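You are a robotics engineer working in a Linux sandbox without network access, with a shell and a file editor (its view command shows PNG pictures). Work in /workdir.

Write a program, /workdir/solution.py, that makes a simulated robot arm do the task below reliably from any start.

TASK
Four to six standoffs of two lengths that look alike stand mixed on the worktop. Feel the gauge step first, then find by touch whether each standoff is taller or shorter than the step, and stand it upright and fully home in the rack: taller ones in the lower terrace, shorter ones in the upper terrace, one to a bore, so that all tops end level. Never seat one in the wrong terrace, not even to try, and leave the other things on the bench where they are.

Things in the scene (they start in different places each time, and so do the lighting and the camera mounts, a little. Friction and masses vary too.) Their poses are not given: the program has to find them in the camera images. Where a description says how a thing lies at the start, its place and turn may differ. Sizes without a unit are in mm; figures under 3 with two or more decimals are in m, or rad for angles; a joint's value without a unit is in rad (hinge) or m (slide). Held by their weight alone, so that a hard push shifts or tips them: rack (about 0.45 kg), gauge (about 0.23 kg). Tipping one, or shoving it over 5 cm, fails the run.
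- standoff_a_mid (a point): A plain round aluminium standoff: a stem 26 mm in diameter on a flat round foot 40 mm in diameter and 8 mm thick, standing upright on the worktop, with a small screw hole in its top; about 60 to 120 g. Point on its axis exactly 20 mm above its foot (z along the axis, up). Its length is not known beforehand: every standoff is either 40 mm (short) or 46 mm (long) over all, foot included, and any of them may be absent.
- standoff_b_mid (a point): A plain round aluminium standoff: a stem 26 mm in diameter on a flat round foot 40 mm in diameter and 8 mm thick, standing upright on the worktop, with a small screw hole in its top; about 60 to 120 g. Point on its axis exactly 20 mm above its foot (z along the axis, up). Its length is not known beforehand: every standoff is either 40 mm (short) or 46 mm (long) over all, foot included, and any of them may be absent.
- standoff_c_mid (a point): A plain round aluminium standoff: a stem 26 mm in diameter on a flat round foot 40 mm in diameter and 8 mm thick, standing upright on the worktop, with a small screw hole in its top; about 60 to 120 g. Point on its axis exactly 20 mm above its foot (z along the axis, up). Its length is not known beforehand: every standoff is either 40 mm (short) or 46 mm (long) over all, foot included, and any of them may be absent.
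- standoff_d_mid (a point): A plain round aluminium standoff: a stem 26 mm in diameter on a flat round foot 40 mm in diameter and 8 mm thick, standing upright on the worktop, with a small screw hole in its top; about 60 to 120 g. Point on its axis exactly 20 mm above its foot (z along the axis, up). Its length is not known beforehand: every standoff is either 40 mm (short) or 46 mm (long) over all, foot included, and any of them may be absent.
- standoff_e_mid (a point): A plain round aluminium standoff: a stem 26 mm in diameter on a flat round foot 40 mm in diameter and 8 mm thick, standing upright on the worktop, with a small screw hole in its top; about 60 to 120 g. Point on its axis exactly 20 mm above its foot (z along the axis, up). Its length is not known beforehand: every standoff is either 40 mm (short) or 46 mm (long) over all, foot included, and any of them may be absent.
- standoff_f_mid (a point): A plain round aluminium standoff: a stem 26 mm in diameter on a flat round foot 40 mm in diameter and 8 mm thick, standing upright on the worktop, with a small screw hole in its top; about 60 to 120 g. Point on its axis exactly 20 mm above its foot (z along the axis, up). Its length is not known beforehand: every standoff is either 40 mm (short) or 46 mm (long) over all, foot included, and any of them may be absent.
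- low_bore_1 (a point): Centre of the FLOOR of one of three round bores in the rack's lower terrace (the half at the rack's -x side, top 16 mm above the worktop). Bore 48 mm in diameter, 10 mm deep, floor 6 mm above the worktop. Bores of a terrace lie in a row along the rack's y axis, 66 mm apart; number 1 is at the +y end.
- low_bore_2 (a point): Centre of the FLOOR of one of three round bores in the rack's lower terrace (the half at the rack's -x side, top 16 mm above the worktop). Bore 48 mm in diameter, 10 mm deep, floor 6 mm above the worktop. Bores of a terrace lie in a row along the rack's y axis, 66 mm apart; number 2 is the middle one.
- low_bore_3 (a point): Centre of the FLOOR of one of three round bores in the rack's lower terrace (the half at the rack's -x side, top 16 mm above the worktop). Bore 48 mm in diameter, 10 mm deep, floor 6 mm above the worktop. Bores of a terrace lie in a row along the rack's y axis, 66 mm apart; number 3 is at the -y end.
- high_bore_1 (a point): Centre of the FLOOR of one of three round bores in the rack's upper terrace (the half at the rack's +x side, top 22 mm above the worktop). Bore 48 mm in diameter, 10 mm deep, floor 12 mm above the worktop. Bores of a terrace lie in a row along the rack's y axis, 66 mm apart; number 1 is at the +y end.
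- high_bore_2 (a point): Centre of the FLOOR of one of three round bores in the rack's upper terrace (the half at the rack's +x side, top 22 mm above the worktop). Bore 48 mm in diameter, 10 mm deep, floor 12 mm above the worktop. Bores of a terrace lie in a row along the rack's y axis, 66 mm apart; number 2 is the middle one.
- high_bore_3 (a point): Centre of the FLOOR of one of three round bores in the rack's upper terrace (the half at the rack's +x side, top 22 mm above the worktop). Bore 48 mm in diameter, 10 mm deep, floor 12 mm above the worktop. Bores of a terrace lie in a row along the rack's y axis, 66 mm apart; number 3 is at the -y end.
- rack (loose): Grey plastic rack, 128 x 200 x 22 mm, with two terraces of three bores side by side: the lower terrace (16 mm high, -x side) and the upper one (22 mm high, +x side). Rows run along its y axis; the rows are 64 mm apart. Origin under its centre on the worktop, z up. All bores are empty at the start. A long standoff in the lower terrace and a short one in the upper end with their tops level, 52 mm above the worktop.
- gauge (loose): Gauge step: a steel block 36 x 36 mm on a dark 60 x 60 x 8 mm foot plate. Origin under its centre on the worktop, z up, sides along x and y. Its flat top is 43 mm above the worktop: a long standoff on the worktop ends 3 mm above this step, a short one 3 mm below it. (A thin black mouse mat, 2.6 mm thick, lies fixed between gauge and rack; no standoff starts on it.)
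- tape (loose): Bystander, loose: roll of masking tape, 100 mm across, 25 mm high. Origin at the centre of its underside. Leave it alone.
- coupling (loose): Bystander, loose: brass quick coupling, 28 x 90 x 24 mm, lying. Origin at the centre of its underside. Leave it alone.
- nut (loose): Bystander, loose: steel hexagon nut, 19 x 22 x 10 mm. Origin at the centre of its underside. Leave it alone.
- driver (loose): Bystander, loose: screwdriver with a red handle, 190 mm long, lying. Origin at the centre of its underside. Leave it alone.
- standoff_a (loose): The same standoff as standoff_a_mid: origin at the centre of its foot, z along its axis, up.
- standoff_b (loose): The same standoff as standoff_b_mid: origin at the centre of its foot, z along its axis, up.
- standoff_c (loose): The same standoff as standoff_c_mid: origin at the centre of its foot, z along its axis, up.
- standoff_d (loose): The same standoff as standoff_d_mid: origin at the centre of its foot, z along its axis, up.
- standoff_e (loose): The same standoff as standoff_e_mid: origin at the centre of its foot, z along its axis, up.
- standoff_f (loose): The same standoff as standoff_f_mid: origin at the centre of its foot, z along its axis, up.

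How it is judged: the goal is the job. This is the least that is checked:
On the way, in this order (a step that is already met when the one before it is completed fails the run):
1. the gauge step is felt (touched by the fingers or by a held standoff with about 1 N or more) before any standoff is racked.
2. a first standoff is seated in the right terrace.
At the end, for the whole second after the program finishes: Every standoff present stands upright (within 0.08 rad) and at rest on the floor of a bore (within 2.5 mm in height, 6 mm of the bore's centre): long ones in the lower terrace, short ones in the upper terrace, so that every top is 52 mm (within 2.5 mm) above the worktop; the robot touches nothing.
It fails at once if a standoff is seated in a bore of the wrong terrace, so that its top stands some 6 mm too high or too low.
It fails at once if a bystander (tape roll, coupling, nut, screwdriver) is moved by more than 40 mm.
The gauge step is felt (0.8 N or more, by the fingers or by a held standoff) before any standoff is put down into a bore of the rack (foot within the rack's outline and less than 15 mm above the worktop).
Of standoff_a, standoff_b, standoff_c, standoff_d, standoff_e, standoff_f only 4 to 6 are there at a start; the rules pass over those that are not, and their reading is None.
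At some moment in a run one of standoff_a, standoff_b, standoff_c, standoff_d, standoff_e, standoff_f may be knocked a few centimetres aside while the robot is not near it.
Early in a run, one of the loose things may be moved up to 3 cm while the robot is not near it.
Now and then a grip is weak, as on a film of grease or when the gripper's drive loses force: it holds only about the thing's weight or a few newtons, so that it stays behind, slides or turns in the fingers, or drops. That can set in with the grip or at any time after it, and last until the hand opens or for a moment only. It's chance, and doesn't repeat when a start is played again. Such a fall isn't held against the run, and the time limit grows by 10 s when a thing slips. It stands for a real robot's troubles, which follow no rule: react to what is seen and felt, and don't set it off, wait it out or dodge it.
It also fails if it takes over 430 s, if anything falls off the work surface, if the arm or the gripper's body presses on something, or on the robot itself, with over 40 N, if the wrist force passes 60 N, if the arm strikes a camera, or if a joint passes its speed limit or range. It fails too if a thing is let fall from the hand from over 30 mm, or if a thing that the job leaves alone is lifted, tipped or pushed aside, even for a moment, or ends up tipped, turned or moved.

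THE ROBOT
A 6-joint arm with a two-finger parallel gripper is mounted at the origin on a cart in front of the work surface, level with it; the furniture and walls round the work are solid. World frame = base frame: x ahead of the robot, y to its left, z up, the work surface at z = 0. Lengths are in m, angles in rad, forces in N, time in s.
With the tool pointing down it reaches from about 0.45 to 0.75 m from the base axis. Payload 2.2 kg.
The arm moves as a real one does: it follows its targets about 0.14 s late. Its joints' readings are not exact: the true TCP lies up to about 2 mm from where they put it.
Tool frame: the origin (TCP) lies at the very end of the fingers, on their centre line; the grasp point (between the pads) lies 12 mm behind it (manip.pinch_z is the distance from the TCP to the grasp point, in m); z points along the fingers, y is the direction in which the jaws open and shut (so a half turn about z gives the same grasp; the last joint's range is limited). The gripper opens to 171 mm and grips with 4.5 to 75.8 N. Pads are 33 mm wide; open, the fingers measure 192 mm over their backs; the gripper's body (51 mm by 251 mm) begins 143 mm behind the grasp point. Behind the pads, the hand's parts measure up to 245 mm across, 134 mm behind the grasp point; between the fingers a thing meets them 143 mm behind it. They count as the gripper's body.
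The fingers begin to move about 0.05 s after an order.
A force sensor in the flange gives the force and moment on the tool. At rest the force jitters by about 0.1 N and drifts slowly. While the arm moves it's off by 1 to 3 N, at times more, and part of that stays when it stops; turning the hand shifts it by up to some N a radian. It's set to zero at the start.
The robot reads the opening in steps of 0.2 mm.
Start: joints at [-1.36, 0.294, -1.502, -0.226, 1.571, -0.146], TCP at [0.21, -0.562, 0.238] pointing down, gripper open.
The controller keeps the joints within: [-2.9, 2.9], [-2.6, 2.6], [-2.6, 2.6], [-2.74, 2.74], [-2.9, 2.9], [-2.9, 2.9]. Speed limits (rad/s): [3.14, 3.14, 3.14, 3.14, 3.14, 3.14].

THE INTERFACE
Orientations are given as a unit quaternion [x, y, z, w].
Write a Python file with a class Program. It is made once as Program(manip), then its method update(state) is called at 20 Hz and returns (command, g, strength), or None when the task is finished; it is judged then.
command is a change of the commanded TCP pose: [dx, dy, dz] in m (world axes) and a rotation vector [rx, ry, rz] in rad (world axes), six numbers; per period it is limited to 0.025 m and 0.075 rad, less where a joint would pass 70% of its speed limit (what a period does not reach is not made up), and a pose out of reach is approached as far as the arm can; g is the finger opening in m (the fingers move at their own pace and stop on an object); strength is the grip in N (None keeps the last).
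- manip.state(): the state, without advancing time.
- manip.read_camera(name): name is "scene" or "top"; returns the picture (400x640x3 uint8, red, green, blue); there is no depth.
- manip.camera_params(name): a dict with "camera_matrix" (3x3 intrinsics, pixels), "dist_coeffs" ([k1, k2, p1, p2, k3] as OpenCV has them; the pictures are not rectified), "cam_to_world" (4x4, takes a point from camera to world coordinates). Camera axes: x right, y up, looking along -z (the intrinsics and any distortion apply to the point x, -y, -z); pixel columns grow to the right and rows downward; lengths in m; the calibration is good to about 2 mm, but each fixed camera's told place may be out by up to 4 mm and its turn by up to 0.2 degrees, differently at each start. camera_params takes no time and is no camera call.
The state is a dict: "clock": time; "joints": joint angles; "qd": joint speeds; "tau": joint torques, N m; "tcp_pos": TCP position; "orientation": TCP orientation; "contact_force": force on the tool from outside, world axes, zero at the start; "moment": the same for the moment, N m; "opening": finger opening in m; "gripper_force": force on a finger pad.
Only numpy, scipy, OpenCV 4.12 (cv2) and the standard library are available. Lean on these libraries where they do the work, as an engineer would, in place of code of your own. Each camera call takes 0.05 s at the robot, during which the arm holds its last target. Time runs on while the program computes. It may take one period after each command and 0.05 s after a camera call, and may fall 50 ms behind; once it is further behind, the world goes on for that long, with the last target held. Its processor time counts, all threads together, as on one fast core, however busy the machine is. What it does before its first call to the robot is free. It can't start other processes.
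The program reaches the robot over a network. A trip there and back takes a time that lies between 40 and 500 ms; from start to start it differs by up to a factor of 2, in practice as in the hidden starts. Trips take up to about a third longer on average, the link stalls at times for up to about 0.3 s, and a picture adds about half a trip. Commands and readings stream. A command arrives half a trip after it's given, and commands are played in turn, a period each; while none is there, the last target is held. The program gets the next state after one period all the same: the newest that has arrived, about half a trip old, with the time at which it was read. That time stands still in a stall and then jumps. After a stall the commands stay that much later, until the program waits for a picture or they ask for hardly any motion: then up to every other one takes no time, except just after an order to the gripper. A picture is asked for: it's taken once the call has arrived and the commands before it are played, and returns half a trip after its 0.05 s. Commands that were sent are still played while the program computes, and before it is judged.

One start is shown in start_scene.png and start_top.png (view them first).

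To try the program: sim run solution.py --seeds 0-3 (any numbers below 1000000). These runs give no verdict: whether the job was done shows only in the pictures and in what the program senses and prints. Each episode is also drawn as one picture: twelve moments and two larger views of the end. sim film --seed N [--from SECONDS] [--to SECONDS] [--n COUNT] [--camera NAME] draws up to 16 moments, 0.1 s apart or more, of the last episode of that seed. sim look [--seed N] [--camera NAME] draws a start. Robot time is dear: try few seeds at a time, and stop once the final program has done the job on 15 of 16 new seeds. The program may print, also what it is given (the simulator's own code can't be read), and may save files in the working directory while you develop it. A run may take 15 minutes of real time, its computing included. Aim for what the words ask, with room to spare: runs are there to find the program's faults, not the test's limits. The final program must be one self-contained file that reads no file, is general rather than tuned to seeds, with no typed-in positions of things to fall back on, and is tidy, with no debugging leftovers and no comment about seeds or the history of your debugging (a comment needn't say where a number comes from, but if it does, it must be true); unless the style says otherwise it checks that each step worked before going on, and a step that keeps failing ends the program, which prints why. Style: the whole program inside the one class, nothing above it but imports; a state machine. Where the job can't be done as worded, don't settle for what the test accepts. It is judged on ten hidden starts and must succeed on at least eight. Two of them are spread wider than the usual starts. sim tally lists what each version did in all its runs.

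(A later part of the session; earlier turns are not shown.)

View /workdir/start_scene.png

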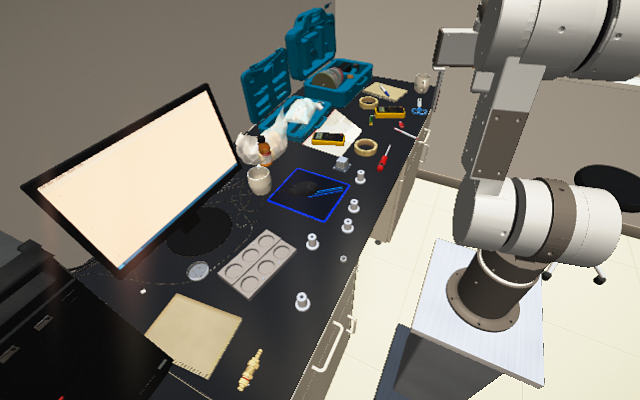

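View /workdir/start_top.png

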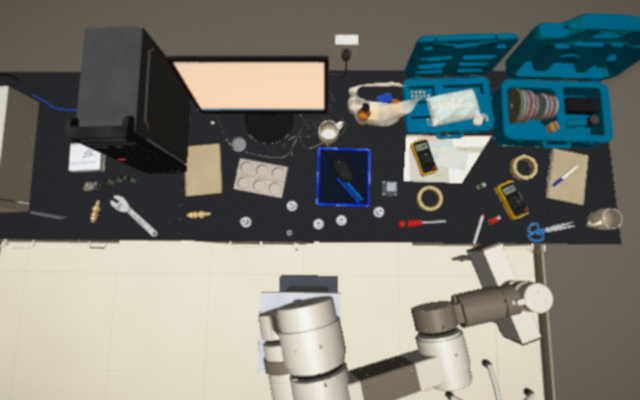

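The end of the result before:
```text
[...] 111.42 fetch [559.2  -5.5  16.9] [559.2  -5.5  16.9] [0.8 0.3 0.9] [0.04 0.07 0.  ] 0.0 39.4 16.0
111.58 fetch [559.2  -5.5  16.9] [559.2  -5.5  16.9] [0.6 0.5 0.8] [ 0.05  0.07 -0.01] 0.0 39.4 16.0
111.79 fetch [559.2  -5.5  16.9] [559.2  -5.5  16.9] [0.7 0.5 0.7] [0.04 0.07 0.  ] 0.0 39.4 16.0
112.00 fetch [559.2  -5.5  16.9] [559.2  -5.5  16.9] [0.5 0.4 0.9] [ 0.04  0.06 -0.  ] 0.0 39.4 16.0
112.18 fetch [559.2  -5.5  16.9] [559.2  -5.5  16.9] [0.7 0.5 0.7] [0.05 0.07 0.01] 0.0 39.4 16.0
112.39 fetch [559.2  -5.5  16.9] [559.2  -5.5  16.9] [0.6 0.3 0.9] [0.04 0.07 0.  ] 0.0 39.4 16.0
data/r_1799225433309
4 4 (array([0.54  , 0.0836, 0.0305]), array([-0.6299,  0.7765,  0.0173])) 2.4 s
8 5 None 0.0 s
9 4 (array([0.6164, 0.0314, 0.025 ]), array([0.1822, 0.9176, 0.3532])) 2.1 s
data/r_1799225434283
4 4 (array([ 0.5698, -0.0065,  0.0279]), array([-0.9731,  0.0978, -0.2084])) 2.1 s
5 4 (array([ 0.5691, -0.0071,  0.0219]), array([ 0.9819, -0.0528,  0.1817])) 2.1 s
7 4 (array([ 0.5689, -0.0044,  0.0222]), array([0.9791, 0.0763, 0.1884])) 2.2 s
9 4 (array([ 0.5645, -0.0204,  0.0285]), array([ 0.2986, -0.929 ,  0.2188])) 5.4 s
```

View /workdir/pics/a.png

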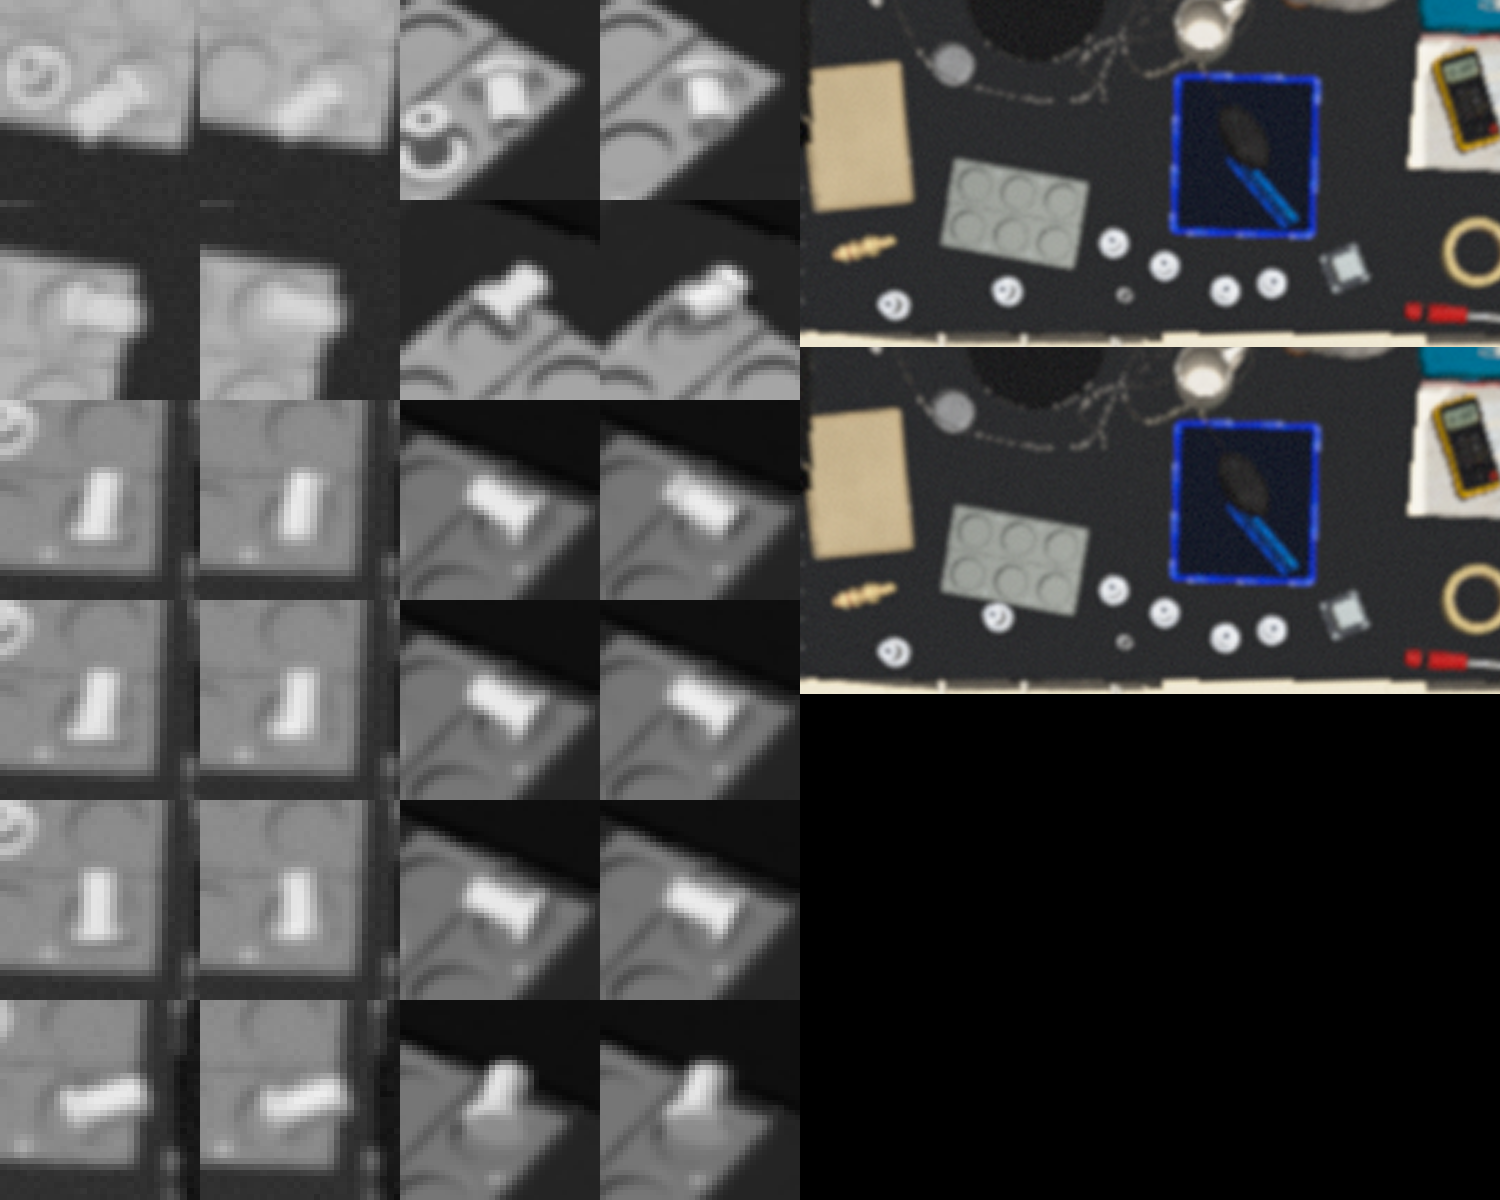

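```bash
cd /workdir && wc -l solution.py && sed -n 1,480p solution.py
```

```bash
cd /workdir && sed -n 481,1000p solution.py
```

```text
985 solution.py
import cv2
import numpy as np
from scipy import ndimage, sparse
from scipy.sparse import csgraph
from scipy.spatial.transform import Rotation


class Program:
    """Sorts standoffs into the rack by feeling their tops against the gauge step.

    A state machine. Each state is a generator method that yields one command per
    period and returns the name of the next state:

        survey -> feel_gauge -> survey
        survey -> feel_standoff -> grip -> carry -> insert -> check_top -> survey
        survey -> fetch -> stand_up -> survey     (a standoff that is fallen or hard to get at)
        survey -> finish

    The cameras only say where things are; a standoff's length is decided by touch.
    A step that fails raises Fault, which leads to recover and a new survey; a step
    that keeps failing leads to give_up. Places on the bench are complex, x + iy.
    """

    class Fault(Exception):
        """A step did not work; the message says how."""

    # The things (m, rad).
    FOOT_R, FOOT_H, STEM_R, HOLE_R = 0.020, 0.008, 0.013, 0.004
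    STEP_H, LEVEL_H, MID_H = 0.043, 0.052, 0.020
    LENGTH = {"long": 0.046, "short": 0.040}
    ROW_X = {"long": -0.032, "short": 0.032}
    FLOOR = {"long": 0.006, "short": 0.012}
    BORE_Y = (0.0, 0.066, -0.066)
    BORE_R, BORE_DEPTH = 0.024, 0.010
    RACK_X, RACK_Y = 0.064, 0.100
    FEWEST = 4
    LYING = 1.77                                # tilt of a standoff on its side
    RIGHTS_ITSELF = 0.5                         # tilt from which it drops back on its foot

    # The robot.
    DT = 0.05
    TIME_LIMIT = 430.0
    NEAREST, FARTHEST = 0.403, 0.76             # reach with the hand upright
    HAND_LENGTH = 0.318                         # fingertips to wrist
    MAX_LEAN = 0.7
    LOOKOUT, LOOKOUT_Z = 0.22 - 0.47j, 0.14     # the arm hides none of the bench here
    TRAVEL_Z, CARRY_Z = 0.090, 0.075            # fingertips; a held foot clears all tops
    GRIP_H = 0.017                              # fingertips above a held standoff's foot
    PAD_HALF, FINGER = 0.0165, 0.0105           # half a pad's width, a finger's thickness
    WIDE, NARROW = 0.052, 0.040                 # openings round a stem
    STRENGTH = 16.0
    TRIES = 4

    # The pictures.
    CELL = 0.0025
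    BLUR = 1.0                                  # pixels; the scene picture is softened to match
    UP = np.array([0.0, 0.0, 1.0])
    CIRCLE = np.exp(2j * np.pi * np.arange(20) / 20)

    def __init__(self, manip):
        self.manip = manip
        self.cameras = {name: self.make_camera(name) for name in ("top", "scene")}
        x, y = np.mgrid[0.25:0.85:self.CELL, -0.65:0.65:self.CELL]
        self.grid = x + 1j * y
        self.pictures = {}
        self.backdrops = {}         # the pictures with the standoffs painted out

        self.now = manip.state()
        self.position = np.array(self.now["tcp_pos"], float)    # commanded pose
        self.turn = Rotation.from_quat(self.now["orientation"])
        self.opening = 0.0

        self.rack = self.gauge = None               # each (place, yaw)
        self.bare = None                            # the worktop's brightness
        self.clutter = self.solid = None            # masks on the grid
        self.standoffs = []                         # upright and off the rack
        self.suspect = []                           # places where touch belied the picture
        self.count = self.FEWEST
        self.filled, self.rejected = set(), set()   # bores, each (length, y in the rack)
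        self.step_z = None          # the arm's reading with the fingertips on the step
        self.marker = None          # where the fingers have just centred a standoff
        self.calibrated = False
        self.slipped = False
        self.target = self.kind = self.bore = None
        self.stray = None           # middle and axis of the standoff to fetch
        self.held = None            # middle and axis of the held one, in the tool frame
        self.faults, self.reason = {}, None

        self.state = "survey"
        self.running = self.survey()

    def update(self, state):
        self.now = state
        while self.state is not None:
            try:
                return next(self.running), self.opening, self.STRENGTH
            except StopIteration as end:
                self.state = end.value
            except self.Fault as fault:
                self.state = self.after_fault(str(fault))
            if self.state is not None:
                self.running = getattr(self, self.state)()
        return None

    def after_fault(self, what):
        self.say(f"{self.state}: {what}")
        if self.state in ("feel_standoff", "grip", "fetch"):
            self.suspect.append(self.target)
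        self.faults[what] = self.faults.get(what, 0) + 1
        if self.faults[what] >= self.TRIES:
            self.reason = f"{what}, {self.faults[what]} times"
        return "give_up" if self.faults[what] > self.TRIES else "recover"

    def say(self, text):
        print(f"{self.now['clock']:6.1f} s  {text}")

    # ------------------------------------------------------------------ states

    def survey(self):
        """Look at the whole bench afresh and choose what to do next."""
        yield from self.travel(self.LOOKOUT, self.LOOKOUT_Z, self.upright(0.0))
        self.take_pictures()
        if self.marker is not None:
            self.calibrate()
        self.find_things()
        self.count = max(self.count, len(self.standoffs) + len(self.filled))
        missing = len(self.standoffs) + len(self.filled) < self.count
        if not self.backdrops or not (missing or self.filled):
            self.paint_backdrops()
        if self.step_z is None:
            return "feel_gauge"
        if not (missing or self.standoffs):
            return "finish"
        if self.now["clock"] > self.TIME_LIMIT - 25:
            self.reason = "out of time"
            return "give_up"

        self.stray = self.find_stray() if missing else None
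        if self.stray is not None:
            self.bore = self.bore_holding(*self.stray)
            return "fetch" if self.bore is None else "check_top"
        if not self.standoffs:
            raise self.Fault("a standoff is missing")
        self.target = min(self.standoffs, key=lambda p: (self.awkward(p), abs(p - self.rack[0])))
        if self.awkward(self.target):
            self.stray = (np.array([self.target.real, self.target.imag, self.MID_H]), self.UP)
            return "fetch"
        return "feel_standoff"

    def feel_gauge(self):
        if self.gauge is None:
            raise self.Fault("the gauge is not to be seen")
        place, yaw = self.gauge
        yield from self.travel(place, self.TRAVEL_Z, self.upright(yaw))
        z = yield from self.feel(self.STEP_H + 0.006, self.STEP_H - 0.005, 0.004)
        if z is None:
            raise self.Fault("no step felt where the gauge was seen")
        self.step_z = z
        self.say(f"gauge step felt at {z * 1000:.1f} mm")
        return "survey"

    def feel_standoff(self):
        """Touch the top with shut fingers and compare its height with the step's."""
        yaw, _ = self.pinch_yaw(self.target, twice=True)
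        yield from self.travel(self.target, self.TRAVEL_Z, self.upright(yaw))
        start = 0.018 if self.slipped else 0.0075       # a dropped one may stand on something
        z = yield from self.feel(self.step_z + start, self.step_z - 0.006, 0.005)
        if z is None:
            raise self.Fault("no top felt where a standoff was seen")
        excess = z - self.step_z
        self.kind = "long" if excess > 0 else "short"
        if abs(self.STEP_H + excess - self.LENGTH[self.kind]) > 0.0013:
            raise self.Fault("a top is at neither length")
        self.say(f"top {excess * 1000:+.1f} mm from the step: {self.kind}")
        return "grip"

    def grip(self):
        """Pinch the stem from two sides in turn, which centres it in the hand.

        The first one so centred is left standing, to tie the cameras to the arm.
        """
        top, z = self.height(self.LENGTH[self.kind]), self.height(self.GRIP_H)
        yield from self.straddle(top, z)
        yield from self.pinch()
        yield from self.set_fingers(self.NARROW)
        turn = self.upright(self.yaw() - np.copysign(np.pi / 2, self.yaw()))
        sweep = np.hypot(self.PAD_HALF, self.NARROW / 2 + self.FINGER)
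        if abs(self.neighbours(self.target)).min(initial=1) > sweep + 0.005:
            yield from self.move(turn=turn)
        else:
            yield from self.move(z=self.CARRY_Z)
            yield from self.move(turn=turn)
            yield from self.straddle(top, z)
        yield from self.pinch()
        if not self.calibrated:
            self.marker = self.place()
            yield from self.set_fingers(self.NARROW)
            yield from self.move(z=self.TRAVEL_Z)
            return "survey"
        self.take_hold(self.position + [0, 0, self.MID_H - self.GRIP_H], self.UP)
        return "carry"

    def carry(self):
        """Take it over a free bore of its terrace, the middle one first."""
        free = [(self.kind, y) for y in self.BORE_Y if (self.kind, y) not in self.filled]
        if not free:
            raise self.Fault("no bore is free for this length")
        self.bore = min(free, key=lambda b: (b[1] != 0, abs(self.bore_place(b) - self.target)))
        yield from self.convey(self.bore_place(self.bore), self.upright(0.0))
        return "insert"

    def insert(self):
        """Lower the foot to the bore's floor and let go."""
        home = self.height(self.FLOOR[self.kind] + self.GRIP_H)
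        z = yield from self.feel(home + 0.026, home - 0.002, 0.008)
        if z is not None and z > home + 0.7 * self.BORE_DEPTH:
            yield from self.search_bore(z)
        yield from self.let_go()
        return "check_top"

    def check_top(self):
        """A standoff that is fully home in the right terrace ends at the common level."""
        level, place = self.height(self.LEVEL_H), self.bore_place(self.bore)
        if abs(self.place() - place) > self.BORE_R:
            yield from self.travel(place, self.TRAVEL_Z, self.upright(0.0))
        yield from self.move(z=level + 0.014)
        yield from self.set_fingers(0.0)
        z = yield from self.feel(level + 0.014, level - 0.003, 0.006)
        if z is None or abs(z - level) > 0.0015:
            self.rejected.add(self.bore)
            raise self.Fault("a racked top is not level")
        self.filled.add(self.bore)
        self.faults.clear()
        self.say(f"seated, top {(z - level) * 1000:+.1f} mm from level")
        return "survey"

    def fetch(self):
        """Take hold of a standoff that cannot be felt and gripped where it is."""
        middle, axis = self.stray
        tilt = np.arccos(axis[2])
        self.say(f"fetching a standoff tilted by {tilt:.2f} rad to a clear spot")
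        if tilt > self.RIGHTS_ITSELF:
            point = middle + 0.011 * axis               # on the stem, the pads clear of the foot
            yaw, z = np.arctan(axis[1] / (axis[0] + 1e-9)), max(point[2] - 0.009, 0.005)
        else:
            point = middle + 0.008 * axis
            yaw, _ = self.pinch_yaw(complex(*point[:2]), twice=False)
            z = middle[2] - self.MID_H + self.GRIP_H + self.FOOT_R * np.sin(tilt)
        self.target = place = complex(*point[:2])
        self.rejected.clear()

        # Leaning the hand outward lets the fingers reach nearer to the base.
        lean = max(self.NEAREST - abs(place), 0) / self.HAND_LENGTH
        turn = self.leaning(lean, np.angle(place)) * self.upright(yaw)
        z += self.PAD_HALF * np.sin(lean)
        yield from self.travel(place, self.TRAVEL_Z + 0.01, turn)
        yield from self.set_fingers(self.NARROW + 0.004)
        touch = yield from self.feel(self.height(middle[2] + 0.031), self.height(z), 0.0065)
        if touch is not None and touch > self.height(point[2] + 0.004):
            raise self.Fault("the fingers do not get round the stem")
        yield from self.settle()
        yield from self.pinch()
        self.take_hold(middle + [0, 0, self.height(0)], axis)
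        return "stand_up"

    def stand_up(self):
        """Stand the held standoff on a clear spot of the bare worktop.

        One that is too far over to be righted by leaning the hand is first laid
        down there and gripped again with the hand leaning the other way.
        """
        tilt, heading = self.held_tilt()
        if tilt < self.RIGHTS_ITSELF:
            yield from self.put_aside()
            return "survey"

        # The wrist leans freely across the arm, so the axis is turned that way.
        spot = self.clear_spot()
        side = np.angle(spot) + np.copysign(np.pi / 2, np.sin(heading - np.angle(spot)))
        turn = self.upright(self.yaw() + side - heading)
        yield from self.convey(spot, turn)
        tilt, lean = self.held_tilt()[0], 0.0
        if tilt - self.MAX_LEAN > self.RIGHTS_ITSELF:
            yield from self.set_down(spot, self.leaning(self.LYING - tilt, side) * turn)
            tilt, lean = self.LYING, self.MAX_LEAN
            axis = self.leaning(tilt, side).apply([0, 0, 1])
            middle = np.array([spot.real, spot.imag, self.height(self.depth_below_middle(axis))])
            point = middle + 0.007 * axis
            yield from self.move(complex(*point[:2]), point[2], self.leaning(lean, side) * turn)
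            yield from self.pinch()
            self.take_hold(middle, axis)
            yield from self.move(z=self.height(0.05), speed=0.06)
        yield from self.set_down(spot, self.leaning(max(lean - tilt, -self.MAX_LEAN), side) * turn)
        yield from self.move(z=self.TRAVEL_Z)
        return "survey"

    def recover(self):
        """Get the hand empty and clear of the bench."""
        if self.held is not None:
            yield from self.put_aside()
        yield from self.move(z=max(self.position[2], self.TRAVEL_Z + 0.01))
        return "survey" if self.reason is None else "give_up"

    def finish(self):
        yield from self.settle()
        self.say(f"done: {len(self.filled)} standoffs seated")

    def give_up(self):
        yield np.zeros(6)
        self.say(f"giving up with {len(self.filled)} seated: {self.reason}")

    # ------------------------------------------------------------- hand's work

    def feel(self, start, lowest, speed):
        """Creep down until something is touched, unload it and return the height, if any."""
        yield from self.move(z=start, speed=0.07)
        forces, deadline = [], np.inf
        while self.now["clock"] < deadline:
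            step = min(speed * self.DT, self.position[2] - lowest)
            if step < 1e-6:
                deadline = min(deadline, self.now["clock"] + 1.3)
            yield self.command(self.position - [0, 0, step], self.turn)
            forces.append(self.now["contact_force"][2])
            push = min(forces[-2:]) - np.median(forces[:5])
            if self.held is not None:
                touched = push > 2.5
            else:
                touched = push > 5 or push > 1.3 and self.now["gripper_force"] > 0.5
            if touched:
                z = self.now["tcp_pos"][2]
                yield from self.follow([], z + 0.0005, self.turn, 0.05)
                return z
        return None

    def search_bore(self, first):
        """The foot stopped early: it met the rim, or it has slid and is on the floor.

        A touch that is sure to be on the rim tells which; the floor is a bore's
        depth below that.
        """
        centre, row = self.place(), 1j * np.exp(1j * self.rack[1])
        if self.bore[1] > 0:
            row = -row
        above = first + self.BORE_DEPTH + 0.003
        yield from self.move(z=above)
        yield from self.move(centre + 0.014 * row)
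        rim = yield from self.feel(above, first - 0.003, 0.006)
        if rim is None:
            rim = first
        enters = rim - 0.6 * self.BORE_DEPTH
        shifts = 0.005 * np.exp(2j * np.pi * np.array([0, 3, 1, 4, 2, 5]) / 6)
        if first < enters:
            shifts = [0]
        else:
            self.calibrated = False
        for shift in shifts:
            yield from self.move(z=rim + 0.003)
            yield from self.move(centre + shift)
            z = yield from self.feel(rim + 0.003, rim - self.BORE_DEPTH - 0.002, 0.007)
            if z is None or z < enters:
                return
        raise self.Fault("the foot does not enter the bore")

    def straddle(self, top, z):
        """Lower the open fingers round a stem, pausing where one would land on its top."""
        yield from self.follow([], top + 0.005, self.turn, 0.06)
        yield from self.set_fingers(self.approach_opening())
        yield from self.move(z=top - 0.003, speed=0.04)
        yield from self.move(z=z, speed=0.06)

    def approach_opening(self):
        return self.NARROW + 0.004 if self.calibrated else self.WIDE

    def set_fingers(self, opening):
        self.opening = opening
        deadline = self.now["clock"] + 3
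        while abs(self.now["opening"] - opening) > 0.002:
            if self.now["clock"] > deadline:
                raise self.Fault("the fingers are blocked")
            yield np.zeros(6)

    def pinch(self):
        """Shut the fingers and see that they have a stem between them."""
        before, self.opening = self.opening, 0.0
        deadline, firm = self.now["clock"] + 3, 0
        while firm < 5:
            yield np.zeros(6)
            firm = firm + 1 if abs(self.now["opening"] - 2 * self.STEM_R) < 0.002 else 0
            if self.now["opening"] < self.STEM_R or self.now["clock"] > deadline:
                yield from self.set_fingers(before)
                raise self.Fault("no stem between the fingers")

    def take_hold(self, middle, axis):
        self.held = self.turn.inv().apply([middle - self.position, axis])

    def held_tilt(self):
        axis = self.turn.apply(self.held[1])
        return np.arccos(np.clip(axis[2], -1, 1)), np.arctan2(axis[1], axis[0])

    def let_go(self):
        yield from self.settle()
        self.held = None
        yield from self.set_fingers(self.NARROW)

    def convey(self, place, turn):
        """Lift the held standoff and take it to above a place."""
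        route = self.plan_route(self.place(), place)
        yield from self.move(z=self.CARRY_Z, speed=0.06)
        yield from self.follow(route, self.CARRY_Z, turn, 0.16)
        yield from self.move(place, self.CARRY_Z, turn)

    def put_aside(self):
        spot = self.clear_spot()
        turn = Rotation.from_euler("z", np.angle(spot / self.place())) * self.turn
        yield from self.convey(spot, turn)
        yield from self.set_down(spot, turn)
        yield from self.move(z=self.TRAVEL_Z)

    def depth_below_middle(self, axis):
        """How far a standoff's lowest point is below its middle."""
        across = np.hypot(*axis[:2])
        return max(self.FOOT_R * across + self.MID_H * axis[2],
                   self.FOOT_R * across + (self.MID_H - self.FOOT_H) * axis[2],
                   self.STEM_R * across + (self.MID_H - self.STEP_H) * axis[2])

    def set_down(self, spot, turn):
        """Turn the hand, lower the held standoff until it touches the worktop, and let go."""
        middle, axis = turn.apply(self.held)
        z = self.height(self.depth_below_middle(axis) - middle[2])
        yield from self.move(spot - complex(*middle[:2]), max(self.position[2], z + 0.02), turn)
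        pad_corner = self.PAD_HALF * abs(turn.apply([1, 0, 0])[2])
        yield from self.feel(z + 0.018, max(z - 0.003, self.height(pad_corner + 0.002)), 0.006)
        yield from self.let_go()
        self.suspect = [p for p in self.suspect if abs(p - spot) > 2 * self.FOOT_R]

    # ------------------------------------------------------------------ motion

    def place(self):
        return complex(*self.position[:2])

    def yaw(self):
        return np.angle(complex(*self.turn.apply([1, 0, 0])[:2]))

    def height(self, above_worktop):
        """The arm's reading for a height above the worktop, by way of the gauge step."""
        return self.step_z - self.STEP_H + above_worktop

    @staticmethod
    def upright(yaw):
        return Rotation.from_euler("xz", [np.pi, yaw])

    @staticmethod
    def leaning(angle, heading):
        """The rotation that tips the upward direction toward a heading."""
        return Rotation.from_rotvec(angle * np.array([-np.sin(heading), np.cos(heading), 0]))

    def command(self, position, turn):
        """One period's command; every motion passes here, so a lost standoff stops it."""
        if self.held is not None and self.now["opening"] < self.STEM_R:
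            self.held, self.slipped = None, True
            raise self.Fault("the standoff slipped from the fingers")
        change = np.r_[position - self.position, (turn * self.turn.inv()).as_rotvec()]
        self.position, self.turn = np.array(position), turn
        return change

    def follow(self, route, z, turn, speed):
        """Stream a smooth move along a list of places, changing height and turn on the way."""
        route = np.array([self.place(), *route])
        along = np.r_[0, np.cumsum(abs(np.diff(route)) + 1e-9)]
        z0, turn0 = self.position[2], self.turn
        rotation = (turn * turn0.inv()).as_rotvec()
        length = np.hypot(along[-1], z - z0)
        if length < 1e-4 and np.linalg.norm(rotation) < 1e-3:
            return
        cruise = max(length / speed, abs(rotation[2]) / 1.1, np.hypot(*rotation[:2]) / 0.45)
        ramp = np.clip(np.sqrt((length + 0.2 * np.hypot(*rotation[:2])) / 0.6), 0.15, 0.6)
        t = np.arange(self.DT / 2, max(cruise, ramp) + ramp, self.DT)
        pace = np.sin(np.pi / 2 * np.minimum(np.minimum(t, t[::-1]) / ramp, 1)) ** 2
        for share in np.cumsum(pace) / pace.sum():
            p = np.interp(share * along[-1], along, route)
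```

```text
            yield self.command([p.real, p.imag, z0 + share * (z - z0)],
                               Rotation.from_rotvec(share * rotation) * turn0)

    def settle(self):
        """Wait until the arm has reached the commanded pose, or has come to rest off it."""
        start = self.now["clock"]
        while True:
            yield self.command(self.position, self.turn)
            turn = Rotation.from_quat(self.now["orientation"])
            pace, waited = np.abs(self.now["qd"]).max(), self.now["clock"] - start
            if (np.linalg.norm(self.now["tcp_pos"] - self.position) < 0.0006
                    and (turn * self.turn.inv()).magnitude() < 0.004 and pace < 0.03):
                return True
            if waited > 1.6 and pace < 0.004 or waited > 4:
                return False

    def move(self, place=None, z=None, turn=None, speed=0.12):
        """Move in a straight line and see that the arm gets there."""
        place = self.place() if place is None else place
        z = self.position[2] if z is None else z
        turn = self.turn if turn is None else turn
        for _ in range(3):
            yield from self.follow([place], z, turn, speed)
            if (yield from self.settle()):
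                return
            if self.now["contact_force"][2] > 4:
                raise self.Fault("something is in the way")
            # At rest and free: the controller's target is where the arm now stands.
            self.position = np.array(self.now["tcp_pos"], float)
            self.turn = Rotation.from_quat(self.now["orientation"])
        raise self.Fault("the arm does not reach its target")

    def travel(self, place, z, turn):
        """Rise clear of the things, then shut the empty hand and swing it to a place."""
        yield from self.follow([], max(self.position[2], self.TRAVEL_Z), self.turn, 0.12)
        self.opening = 0.0
        arc = np.exp(np.linspace(np.log(self.place()), np.log(place), 30))
        yield from self.follow(arc, z, turn, 0.35)
        yield from self.move(place, z, turn)

    # ---------------------------------------------------------------- planning

    def bore_place(self, bore):
        return self.rack[0] + complex(self.ROW_X[bore[0]], bore[1]) * np.exp(1j * self.rack[1])

    def off_rack(self, places):
        """Distance outside the rack's outline."""
        local = (places - self.rack[0]) * np.exp(-1j * self.rack[1])
        return self.block(local, self.RACK_X, self.RACK_Y)

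    def bore_holding(self, middle, axis):
        """The bore in which a standoff seems to stand, unless touch has said otherwise."""
        for bore in ((kind, y) for kind in self.ROW_X for y in self.BORE_Y):
            if (bore not in self.rejected | self.filled and axis[2] > np.cos(0.17)
                    and abs(complex(*middle[:2]) - self.bore_place(bore)) < 0.006):
                return bore
        return None

    def own_outline(self, place):
        """The cells that an upright standoff covers in the plan view."""
        top = self.cast(self.eye("top"), place, self.STEP_H - self.FOOT_H)
        return np.minimum(abs(self.grid - place) - self.FOOT_R, abs(self.grid - top) - self.STEM_R) < 0.006

    def neighbours(self, place):
        """Offsets from a standoff to whatever near it a finger could strike."""
        if self.off_rack(place) < 0:
            tops = [self.bore_place(bore) + self.STEM_R * self.CIRCLE for bore in self.filled]
            return np.ravel(tops) - place
        offset = self.grid[self.solid & ~self.own_outline(place)] - place
        return offset[abs(offset) < 0.08]

    def pinch_yaw(self, place, twice):
        """The yaw that leaves the open fingers most room, and that room."""
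        near, reach = self.neighbours(place), self.approach_opening() / 2 + self.FINGER

        def room(yaw):
            return min(self.block(near * np.exp(-1j * a), self.PAD_HALF, reach).min(initial=0.010)
                       for a in ((yaw, yaw + np.pi / 2) if twice else (yaw,)))

        if twice:
            yaws = np.outer([-1, 1], np.linspace(1, 3, 13) * np.pi / 4).ravel()
            liked = np.copysign(np.pi / 2, place.imag)
        else:
            liked = np.angle(place)
            yaws = liked + np.linspace(-1, 1, 25) * np.pi / 2
        yaw = max(yaws, key=lambda a: room(a) - 0.002 * abs(a - liked))
        return yaw, room(yaw)

    def awkward(self, place):
        return abs(place) < self.NEAREST or self.pinch_yaw(place, twice=True)[1] < 0.001

    def clearance(self):
        """Each cell's distance from everything but the standoff being handled."""
        clutter = self.clutter & ((abs(self.grid - self.target) > 0.032) | (self.off_rack(self.grid) < 0))
        return ndimage.distance_transform_edt(~clutter, self.CELL)

    def clear_spot(self):
        """The nearest place with plenty of bare worktop round it and room to lean the hand."""
        merit = np.minimum(self.clearance(), 0.07) - 0.03 * abs(self.grid - self.place())
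        handy = (abs(abs(self.grid) - 0.5) < 0.06) & (abs(np.angle(self.grid)) < 0.55)
        return self.grid[handy][merit[handy].argmax()]

    def plan_route(self, start, goal):
        """The cheapest way, where it costs to pass over what a dropped standoff should miss."""
        grid = self.grid[::4, ::4]

        def near(distance, span):
            return np.clip(1 - distance / span, 0, 1)

        cost = 1 + 5 * near(self.clearance()[::4, ::4], 0.045)
        cost += 100 * ((abs(grid) < self.NEAREST + 0.015) | (abs(grid) > self.FARTHEST - 0.02))
        for bore in ((kind, y) for kind in self.ROW_X for y in self.BORE_Y):
            if bore[0] != self.kind or bore in self.filled:
                cost += 60 * near(abs(grid - self.bore_place(bore)), 0.055)
        for place in [*self.standoffs, self.gauge[0]]:
            if abs(place - self.target) > self.FOOT_R:
                cost += 40 * near(abs(grid - place), 0.06)

        index = np.arange(grid.size).reshape(grid.shape)
        pairs = [(index[1:], index[:-1]), (index[:, 1:], index[:, :-1]),
                 (index[1:, 1:], index[:-1, :-1]), (index[1:, :-1], index[:-1, 1:])]
        a, b = np.hstack([np.reshape(pair, (2, -1)) for pair in pairs])
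        grid, cost = grid.ravel(), cost.ravel()
        graph = sparse.csr_matrix((abs(grid[a] - grid[b]) * (cost[a] + cost[b]), (a, b)),
                                  shape=(grid.size, grid.size))
        _, onward = csgraph.dijkstra(graph, False, abs(grid - goal).argmin(), True)
        route, node = [start], onward[abs(grid - start).argmin()]
        while node >= 0:
            route.append(grid[node])
            node = onward[node]
        route = np.array([start] * 6 + route[:-1] + [goal] * 6)
        return [*ndimage.gaussian_filter1d(route, 1.5, mode="nearest"), goal]

    # -------------------------------------------------------------- perception

    def make_camera(self, name):
        """A camera's model, with the point of the worktop that each pixel looks at."""
        params = self.manip.camera_params(name)
        matrix, lens = np.array(params["camera_matrix"]), np.array(params["dist_coeffs"])
        pose = np.array(params["cam_to_world"])
        axes, eye = pose[:3, :3] * [1, -1, -1], pose[:3, 3]
        v, u = np.mgrid[:400, :640].astype(np.float32)
        xy = cv2.undistortPoints(np.dstack([u, v]).reshape(-1, 1, 2), matrix, lens)
        rays = np.dstack([xy.reshape(400, 640, 2), np.ones((400, 640))]) @ axes.T
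        ground = eye[:2] - eye[2] * rays[..., :2] / np.minimum(rays[..., 2:], -0.05)
        return {"matrix": matrix, "lens": lens, "axes": axes, "eye": eye,
                "ground": ground.astype(np.float32), "shift": 0j}

    def eye(self, name):
        camera = self.cameras[name]
        return camera["eye"] + [camera["shift"].real, camera["shift"].imag, 0]

    def take_pictures(self):
        self.pictures = {name: self.manip.read_camera(name) for name in self.cameras}
        self.pictures["scene"] = cv2.GaussianBlur(self.pictures["scene"], (0, 0), 0.85 * self.BLUR)

    def project(self, name, places, z):
        camera = self.cameras[name]
        points = np.stack(np.broadcast_arrays(places.real, places.imag, z), -1)
        local = (points - self.eye(name)) @ camera["axes"]
        xy = local[..., :2] / local[..., 2:]
        r2 = (xy ** 2).sum(-1, keepdims=True)
        xy = xy * (1 + camera["lens"][0] * r2 + camera["lens"][1] * r2 ** 2)
        return xy * camera["matrix"].diagonal()[:2] + camera["matrix"][:2, 2]

    def plan_view(self, picture, z):
        """A picture of the top camera, resampled on the grid at a height."""
        pixels = self.project("top", self.grid, z).astype(np.float32)
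        return cv2.remap(picture.astype(np.float32), pixels, None, cv2.INTER_LINEAR)

    def stencil(self, radius):
        n = round(radius / self.CELL)
        x, y = np.mgrid[-n:n + 1, -n:n + 1] * self.CELL
        return x + 1j * y

    def likeness(self, image, shape, window):
        """Normalised correlation of a plan view with a bright shape, inside a window."""
        template = cv2.GaussianBlur(shape.astype(np.float32), (0, 0), 1.6)
        template = window * (template - template[window].mean())
        mean = window.astype(np.float32) / window.sum()
        spread = cv2.filter2D(image ** 2, -1, mean) - cv2.filter2D(image, -1, mean) ** 2
        return cv2.filter2D(image, -1, template) / np.sqrt(
            (spread + 100) * window.sum() * (template ** 2).sum())

    def peaks(self, score, floor):
        """The local maxima within reach, best first, each (score, place)."""
        best = (score == ndimage.maximum_filter(score, 9)) & (score > floor)
        best &= (abs(self.grid) > self.NEAREST - 0.06) & (abs(self.grid) < self.FARTHEST + 0.02)
        return sorted(zip(score[best], self.grid[best]), key=lambda peak: -peak[0])

    @staticmethod
    def greyness(view):
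        """Bright only where the view is bright and has little colour."""
        return 2 * view.min(2) - view.max(2)

    def find_things(self):
        """Find the rack, the clutter, the standoffs and the gauge; see that seated ones still are."""
        view = self.plan_view(self.pictures["top"], self.FOOT_H)
        self.find_rack(self.greyness(view))
        bare = np.median(view[abs(self.grid - self.rack[0]) < 0.25], 0)
        self.bare = bare.min()
        local = ndimage.percentile_filter(view[::4, ::4], 20, size=(13, 13, 1))
        glare = cv2.GaussianBlur((local - bare).clip(0, 45).astype(np.float32), (0, 0), 2)
        view -= cv2.resize(glare, self.grid.shape[::-1])
        self.clutter = ndimage.binary_opening(abs(view - bare).max(2) > 40)
        self.solid = ndimage.binary_opening(view[..., 0] > bare[0] + 50)    # without the blue mat
        beyond_edge = ndimage.binary_dilation(self.solid.mean(1) > 0.6, iterations=3)
        self.solid[beyond_edge] = False                                     # and without the floor
        self.find_standoffs_and_gauge(view.min(2), self.greyness(view))
        if self.filled:
            change = cv2.absdiff(self.pictures["scene"], self.backdrops["scene"]).max(2)
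            self.filled = {bore for bore in self.filled
                           if change[self.silhouettes("scene", [self.seat(bore)], 0)].mean() > 12}

    def find_standoffs_and_gauge(self, grey, greyness):
        """Both are small bright spots; the gauge is the square one that stands on a plate."""
        def bright_spot(place, inner, outer):
            radius = abs(self.grid - place)
            return (np.quantile(greyness[radius < inner], 0.3) > self.bare + 60
                    and np.quantile(greyness[abs(radius - outer) < self.CELL], 0.3) < self.bare + 30)

        def on_plate(place, yaw):
            edge = self.block((self.grid - place) * np.exp(-1j * yaw), 0.030, 0.030)
            rim, beyond = (np.quantile(grey[abs(edge - d) < 0.002], 0.25) for d in (-0.004, 0.009))
            return rim > beyond + 14

        p = self.stencil(0.028)
        score = self.likeness(np.maximum(greyness, self.bare), abs(p) < self.FOOT_R, abs(p) < 0.028)
        places, gauges = [], []
        for likeness, peak in self.peaks(score, 0.45):
            if self.off_rack(peak) < 0.008 or not bright_spot(peak, 0.015, 0.05):
                continue
            pose, misfit = self.fit(self.upright_model, [peak.real, peak.imag])
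            place = complex(*pose)
            if abs(place - peak) > 0.008:
                continue
            if misfit < 0.28 and bright_spot(place, 0.019, 0.028):
                if all(abs(place - other) > self.FOOT_R for other in places):
                    places.append(place)
            if misfit > 0.15 and likeness > 0.6:
                for yaw in (-0.4, 0.4):
                    (x, y, yaw), block_misfit = self.fit(self.gauge_model, [*pose, yaw])
                    if block_misfit < min(misfit, 0.25) and on_plate(complex(x, y), yaw):
                        gauges.append((block_misfit, complex(x, y), yaw))
        if gauges:
            _, place, yaw = min(gauges, key=lambda gauge: gauge[0])
            if self.step_z is None or abs(place - self.gauge[0]) < 0.045:
                self.gauge = (place, (yaw + np.pi / 4) % (np.pi / 2) - np.pi / 4)
        barred = self.suspect + ([self.gauge[0]] if self.gauge else [])
        self.standoffs = [place for place in places if all(abs(place - b) > 0.016 for b in barred)]

    def find_rack(self, greyness):
        p, found = self.stencil(0.135), []
        for yaw in np.arange(-8, 8) * np.pi / 16 if self.rack is None else [self.rack[1]]:
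            edge = self.block(p * np.exp(-1j * yaw), self.RACK_X, self.RACK_Y)
            score = self.likeness(greyness, edge < 0, edge < 0.015)
            found += [(*peak, yaw) for peak in self.peaks(score, 0.4)[:1]]
        if not found:
            raise self.Fault("the rack is not to be seen")
        _, place, yaw = max(found, key=lambda peak: peak[0])
        seated = [self.seat(bore) for bore in self.filled]
        pose, misfit = self.fit(self.rack_model, [place.real, place.imag, yaw], stands=seated)
        if misfit > 0.3:
            raise self.Fault("the rack is not to be seen")
        if self.rack is None:
            # Only the slanting view shows which terrace is the higher one.
            both = [self.fit(self.rack_model, pose + [0, 0, a], "scene") for a in (0, np.pi)]
            seen, _ = min(both, key=lambda fitted: fitted[1])
            pose, _ = self.fit(self.rack_model, [*pose[:2], seen[2]])
            self.cameras["scene"]["shift"] += complex(*(pose - seen)[:2])
        self.rack = (complex(*pose[:2]), pose[2])

    def calibrate(self):
        """Shift the cameras so that they see the centred standoff where the arm left it."""
        marker, self.marker = self.marker, None
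        pose, misfit = self.fit(self.upright_model, [marker.real, marker.imag])
        error = marker - complex(*pose)
        if misfit > 0.16 or abs(error) > 0.015:
            raise self.Fault("the centred standoff is not where it was left")
        for camera in self.cameras.values():
            camera["shift"] += error
        self.calibrated = True
        self.say(f"cameras shifted by {error.real * 1000:+.1f}, {error.imag * 1000:+.1f} mm")

    def seat(self, bore):
        return self.bore_place(bore), self.FLOOR[bore[0]]

    def silhouettes(self, name, stands, margin):
        """The pixels covered by upright standoffs, each given as (place, height of its foot)."""
        mask = np.zeros(self.pictures[name].shape[:2], np.uint8)
        radii = np.array([[self.FOOT_R], [self.FOOT_R], [self.STEM_R]]) + margin
        heights = np.array([[0], [self.FOOT_H], [self.LENGTH["long"]]])
        for place, z in stands:
            pixels = self.project(name, place + radii * self.CIRCLE, z + heights)
            cv2.fillConvexPoly(mask, cv2.convexHull(pixels.reshape(-1, 2).round().astype(np.int32)), 1)
        return mask > 0

    def paint_backdrops(self):
        for name, picture in self.pictures.items():
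            mask = self.silhouettes(name, [(place, 0) for place in self.standoffs], 0.009)
            self.backdrops[name] = cv2.inpaint(picture, mask.astype(np.uint8), 2, cv2.INPAINT_NS)

    def find_stray(self):
        """A standoff in any pose, from what differs from the empty bench: its middle and axis."""
        known = [(place, 0) for place in self.standoffs] + [self.seat(bore) for bore in self.filled]
        change = cv2.absdiff(self.pictures["top"], self.backdrops["top"]).max(2).clip(0, 40)
        change[self.silhouettes("top", known, 0.006)] = 0
        change = cv2.GaussianBlur(self.plan_view(change, self.MID_H), (0, 0), 0.011 / self.CELL)
        found = [self.fit_stray(place, known) for _, place in self.peaks(change, 7)[:3]]
        unexplained, pose = min(found, key=lambda stray: stray[0], default=(1, None))
        return (pose[:3], self.standoff_axis(pose)) if unexplained < 0.25 else None

    def fit_stray(self, place, known):
        """Fit a standoff near a place in both pictures, starting from many poses."""
        views = [self.view(name, self.free_model, [place.real, place.imag], known, backdrop)
                 for name, backdrop in self.backdrops.items()]

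        def unexplained(pose):
            return self.unexplained(views, pose)

        def best_from(starts):
            return min((self.refine(views, pose, [3e-4] * 3 + [0.015] * 2, 20)[0] for pose in starts),
                       key=unexplained)

        tilts = np.r_[0, 0.25 * self.CIRCLE[::5], self.LYING * self.CIRCLE[::2]]
        rises = (0, 0.008, 0.018) if self.off_rack(place) < self.FOOT_R else (0,)
        starts = [[place.real, place.imag, self.MID_H + rise, tilt.real, tilt.imag]
                  for tilt in tilts for rise in rises]
        pose = best_from(sorted(starts, key=unexplained)[:4])
        pose = best_from(pose + [0, 0, rise, 0, 0] for rise in (-0.005, 0, 0.005))
        image, _, _, draw = views[0]
        body = image[draw(pose)[..., -1] < 0.3]
        plausible = 0.01 < pose[2] < 0.05 and body.size and np.median(body) > self.bare + 60
        return unexplained(pose) if plausible else 1, pose

    # ----------------------------------------------------------- model fitting

    def fit(self, model, pose, name="top", stands=()):
        """Fit a thing that stands on the worktop, in one picture."""
        view = self.view(name, model, pose, stands)
        return self.refine([view], pose, [3e-4, 3e-4, 5e-3][:len(pose)], 2 if name == "top" else 10)

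    def view(self, name, model, pose, stands, backdrop=None):
        """The part of a picture round a thing: (image, backdrop, usable pixels, draw).

        Pixels covered by the known standoffs in stands are not used. Without a
        backdrop the thing is taken to be seen against a plain ground.
        """
        camera, eye = self.cameras[name], self.eye(name)
        span = 0.135 if model == self.rack_model else 0.05
        pixels = self.project(name, complex(*pose[:2]) + span * self.CIRCLE, np.array([[0], [0.06]]))
        u0, v0 = np.clip(pixels.min((0, 1)).astype(int) - 2, 0, [630, 390])
        u1, v1 = np.maximum(pixels.max((0, 1)).astype(int) + 3, [u0 + 8, v0 + 8])
        part = np.s_[v0:v1, u0:u1]
        image = self.pictures[name][part].min(2).astype(np.float32)
        ground = cv2.resize(camera["ground"][part], None, fx=2, fy=2)
        ground = ground.view(np.complex64)[..., 0] + np.complex64(camera["shift"])
        soft = float(0.6 * np.linalg.norm(eye - [*pose[:2], 0]) / camera["matrix"][0, 0])

        def draw(pose):
            """The share of each pixel that each face covers; the backdrop's comes last."""
            left, cover = np.ones(ground.shape, np.float32), []
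            for distance in model(ground, eye, pose)[::-1]:
                cover.append((np.clip(0.5 - distance / soft, 0, 1) * left).astype(np.float32))
                left = left - cover[-1]
            blurred = cv2.GaussianBlur(np.dstack([*cover, left]), (0, 0), 2 * self.BLUR)
            return cv2.resize(blurred, image.shape[::-1], interpolation=cv2.INTER_AREA)

        if backdrop is not None:
            backdrop = backdrop[part].min(2).astype(np.float32)
        return image, backdrop, ~self.silhouettes(name, stands, 0.006)[part], draw

    @staticmethod
    def shade(view, pose, tolerance):
        """Give each face of the drawn model the shade that suits the picture best."""
        image, backdrop, usable, draw = view
        cover = draw(pose)
        used = ndimage.binary_dilation(cover[..., -1] < 0.7, iterations=2) & usable
        faces, shades = cover[used], image[used]
        if backdrop is not None:
            faces, shades = faces[:, :-1], shades - faces[:, -1] * backdrop[used]
        weight = np.ones(len(shades))
        for _ in range(3):
            weighted = faces.T * weight
            solver = np.linalg.solve(weighted @ faces + 0.02 * np.eye(faces.shape[1]), weighted)
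            tones = solver @ shades
            error = shades - faces @ tones
            weight = 1 / (1 + (error / (3 * np.median(abs(error)) + tolerance)) ** 2)

        def paint(cover):
            if backdrop is None:
                return cover @ tones
            return cover[..., :-1] @ tones + cover[..., -1] * backdrop

        return paint, paint(cover), used, weight, lambda change: change - faces @ (solver @ change)

    def refine(self, views, pose, steps, tolerance):
        """Move a model until its drawing matches the pictures (robust Gauss-Newton).

        Returns the pose and the remaining misfit as a share of the contrast.
        """
        pose = np.array(pose, float)
        for _ in range(15):
            normal, pull, misfit = 1e-3 * np.eye(len(pose)), np.zeros(len(pose)), 0
            for view in views:
                image, _, _, draw = view
                paint, drawing, used, weight, beyond_shading = self.shade(view, pose, tolerance)
                if not used.any():
                    return pose, np.inf
                error = (image - drawing)[used]
                slopes = beyond_shading(np.array(
                    [(paint(draw(pose + step)) - drawing)[used] for step in np.diag(steps)]).T)
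                normal += (slopes.T * weight) @ slopes
                pull += (slopes.T * weight) @ error
                misfit += np.quantile(abs(error), 0.65) / (image[used].std() + 1) / len(views)
            change = np.clip(np.linalg.solve(normal, pull), -10, 10)
            pose += change * steps
            if abs(change).max() < 0.2:
                break
        return pose, misfit

    def unexplained(self, views, pose):
        """The share of the difference from the empty bench that a pose leaves unexplained."""
        shares = []
        for view in views:
            image, backdrop, usable, _ = view
            drawing = self.shade(view, pose, 50)[1]
            shares.append(((image - drawing)[usable] ** 2).sum()
                          / (((image - backdrop)[usable] ** 2).sum() + 1))
        return np.mean(shares)

    # A model lists a thing's faces from back to front, each as the signed distance of
    # the pixels' ground points from the face's outline as the eye casts it on the ground.

    @staticmethod
    def block(p, half_x, half_y):
        return np.maximum(abs(p.real) - half_x, abs(p.imag) - half_y)

    @staticmethod
    def cast(eye, places, z):
        foot = complex(*eye[:2])
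        return foot + (places - foot) * eye[2] / (eye[2] - z)

    def outline(self, ground, eye, places, heights):
        """The convex hull of some points."""
        p = self.cast(eye, places, np.array(heights)).astype(np.complex64).reshape(-1, 1)
        hull = cv2.convexHull(p.view(np.float32)).view(np.complex64).ravel()
        along = np.exp(-1j * np.angle(np.roll(hull, -1) - hull))
        return -((ground - hull[:, None, None]) * along[:, None, None]).imag.min(0)

    def box(self, ground, eye, pose, x_range, half_y, bottom, top):
        corners = np.add.outer(x_range, [-1j * half_y, 1j * half_y]).ravel()
        corners = complex(*pose[:2]) + corners * np.exp(1j * pose[2])
        view = (complex(*eye[:2]) - corners.mean()) * np.exp(-1j * pose[2])
        end = corners[2:] if view.real > 0 else corners[:2]
        return [self.outline(ground, eye, corners, [[bottom], [top]]),
                self.outline(ground, eye, end, [[bottom], [top]]),
                self.outline(ground, eye, corners, top)]

    def gauge_model(self, ground, eye, pose):
        return [*self.box(ground, eye, pose, (-0.030, 0.030), 0.030, 0, 0.008),
                *self.box(ground, eye, pose, (-0.018, 0.018), 0.018, 0.008, self.STEP_H)]

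    def rack_model(self, ground, eye, pose):
        faces, bottom = [], 0
        for kind, x in (("long", -self.RACK_X), ("short", 0)):
            top = self.FLOOR[kind] + self.BORE_DEPTH
            bores = self.ROW_X[kind] + 1j * np.array(self.BORE_Y)
            bores = complex(*pose[:2]) + bores[:, None, None] * np.exp(1j * pose[2])
            rim, floor = (abs(ground - self.cast(eye, bores, z).astype(np.complex64)).min(0)
                          - float(self.BORE_R * eye[2] / (eye[2] - z)) for z in (top, self.FLOOR[kind]))
            faces += self.box(ground, eye, pose, (x, self.RACK_X), self.RACK_Y, bottom, top)
            faces += [rim, np.maximum(rim, floor)]
            bottom = top
        return faces

    @staticmethod
    def standoff_axis(pose):
        tilt = np.hypot(*pose[3:])
        return np.array([*(np.sinc(tilt / np.pi) * np.array(pose[3:])), np.cos(tilt)])

    def free_model(self, ground, eye, pose, shaded=True):
        """A standoff of the mean length; the pose is its middle and its tilt toward x and y."""
        axis = self.standoff_axis(pose)
        across = np.cross(axis, eye - pose[:3])
        across /= np.linalg.norm(across) + 1e-9
        circle = np.outer(self.CIRCLE.real, across) + np.outer(self.CIRCLE.imag, np.cross(across, axis))

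        def hull(radius, *heights, arc=np.s_[:]):
            p = np.vstack([pose[:3] + radius * circle[arc] + (h - self.MID_H) * axis for h in heights])
            return self.outline(ground, eye, p[:, 0] + 1j * p[:, 1], p[:, 2])

        def side(radius, *heights):
            """A round side, in lengthwise strips if it is to be shaded."""
            return [hull(radius, *heights, arc=np.s_[:end]) for end in ((20, 8, 6, 4) if shaded else (20,))]

        foot, stem = side(self.FOOT_R, 0, self.FOOT_H), side(self.STEM_R, self.FOOT_H, self.STEP_H)
        if (eye - pose[:3]) @ axis > 0:
            return [*foot, hull(self.FOOT_R, self.FOOT_H), *stem,
                    hull(self.STEM_R, self.STEP_H), hull(self.HOLE_R, self.STEP_H)]
        unseen = np.ones_like(foot[0])
        return [*foot, hull(self.FOOT_R, 0), *np.maximum(stem, -foot[0]), unseen, unseen]

    def upright_model(self, ground, eye, pose):
        return self.free_model(ground, eye, np.array([*pose, self.MID_H, 0, 0]), shaded=False)
```

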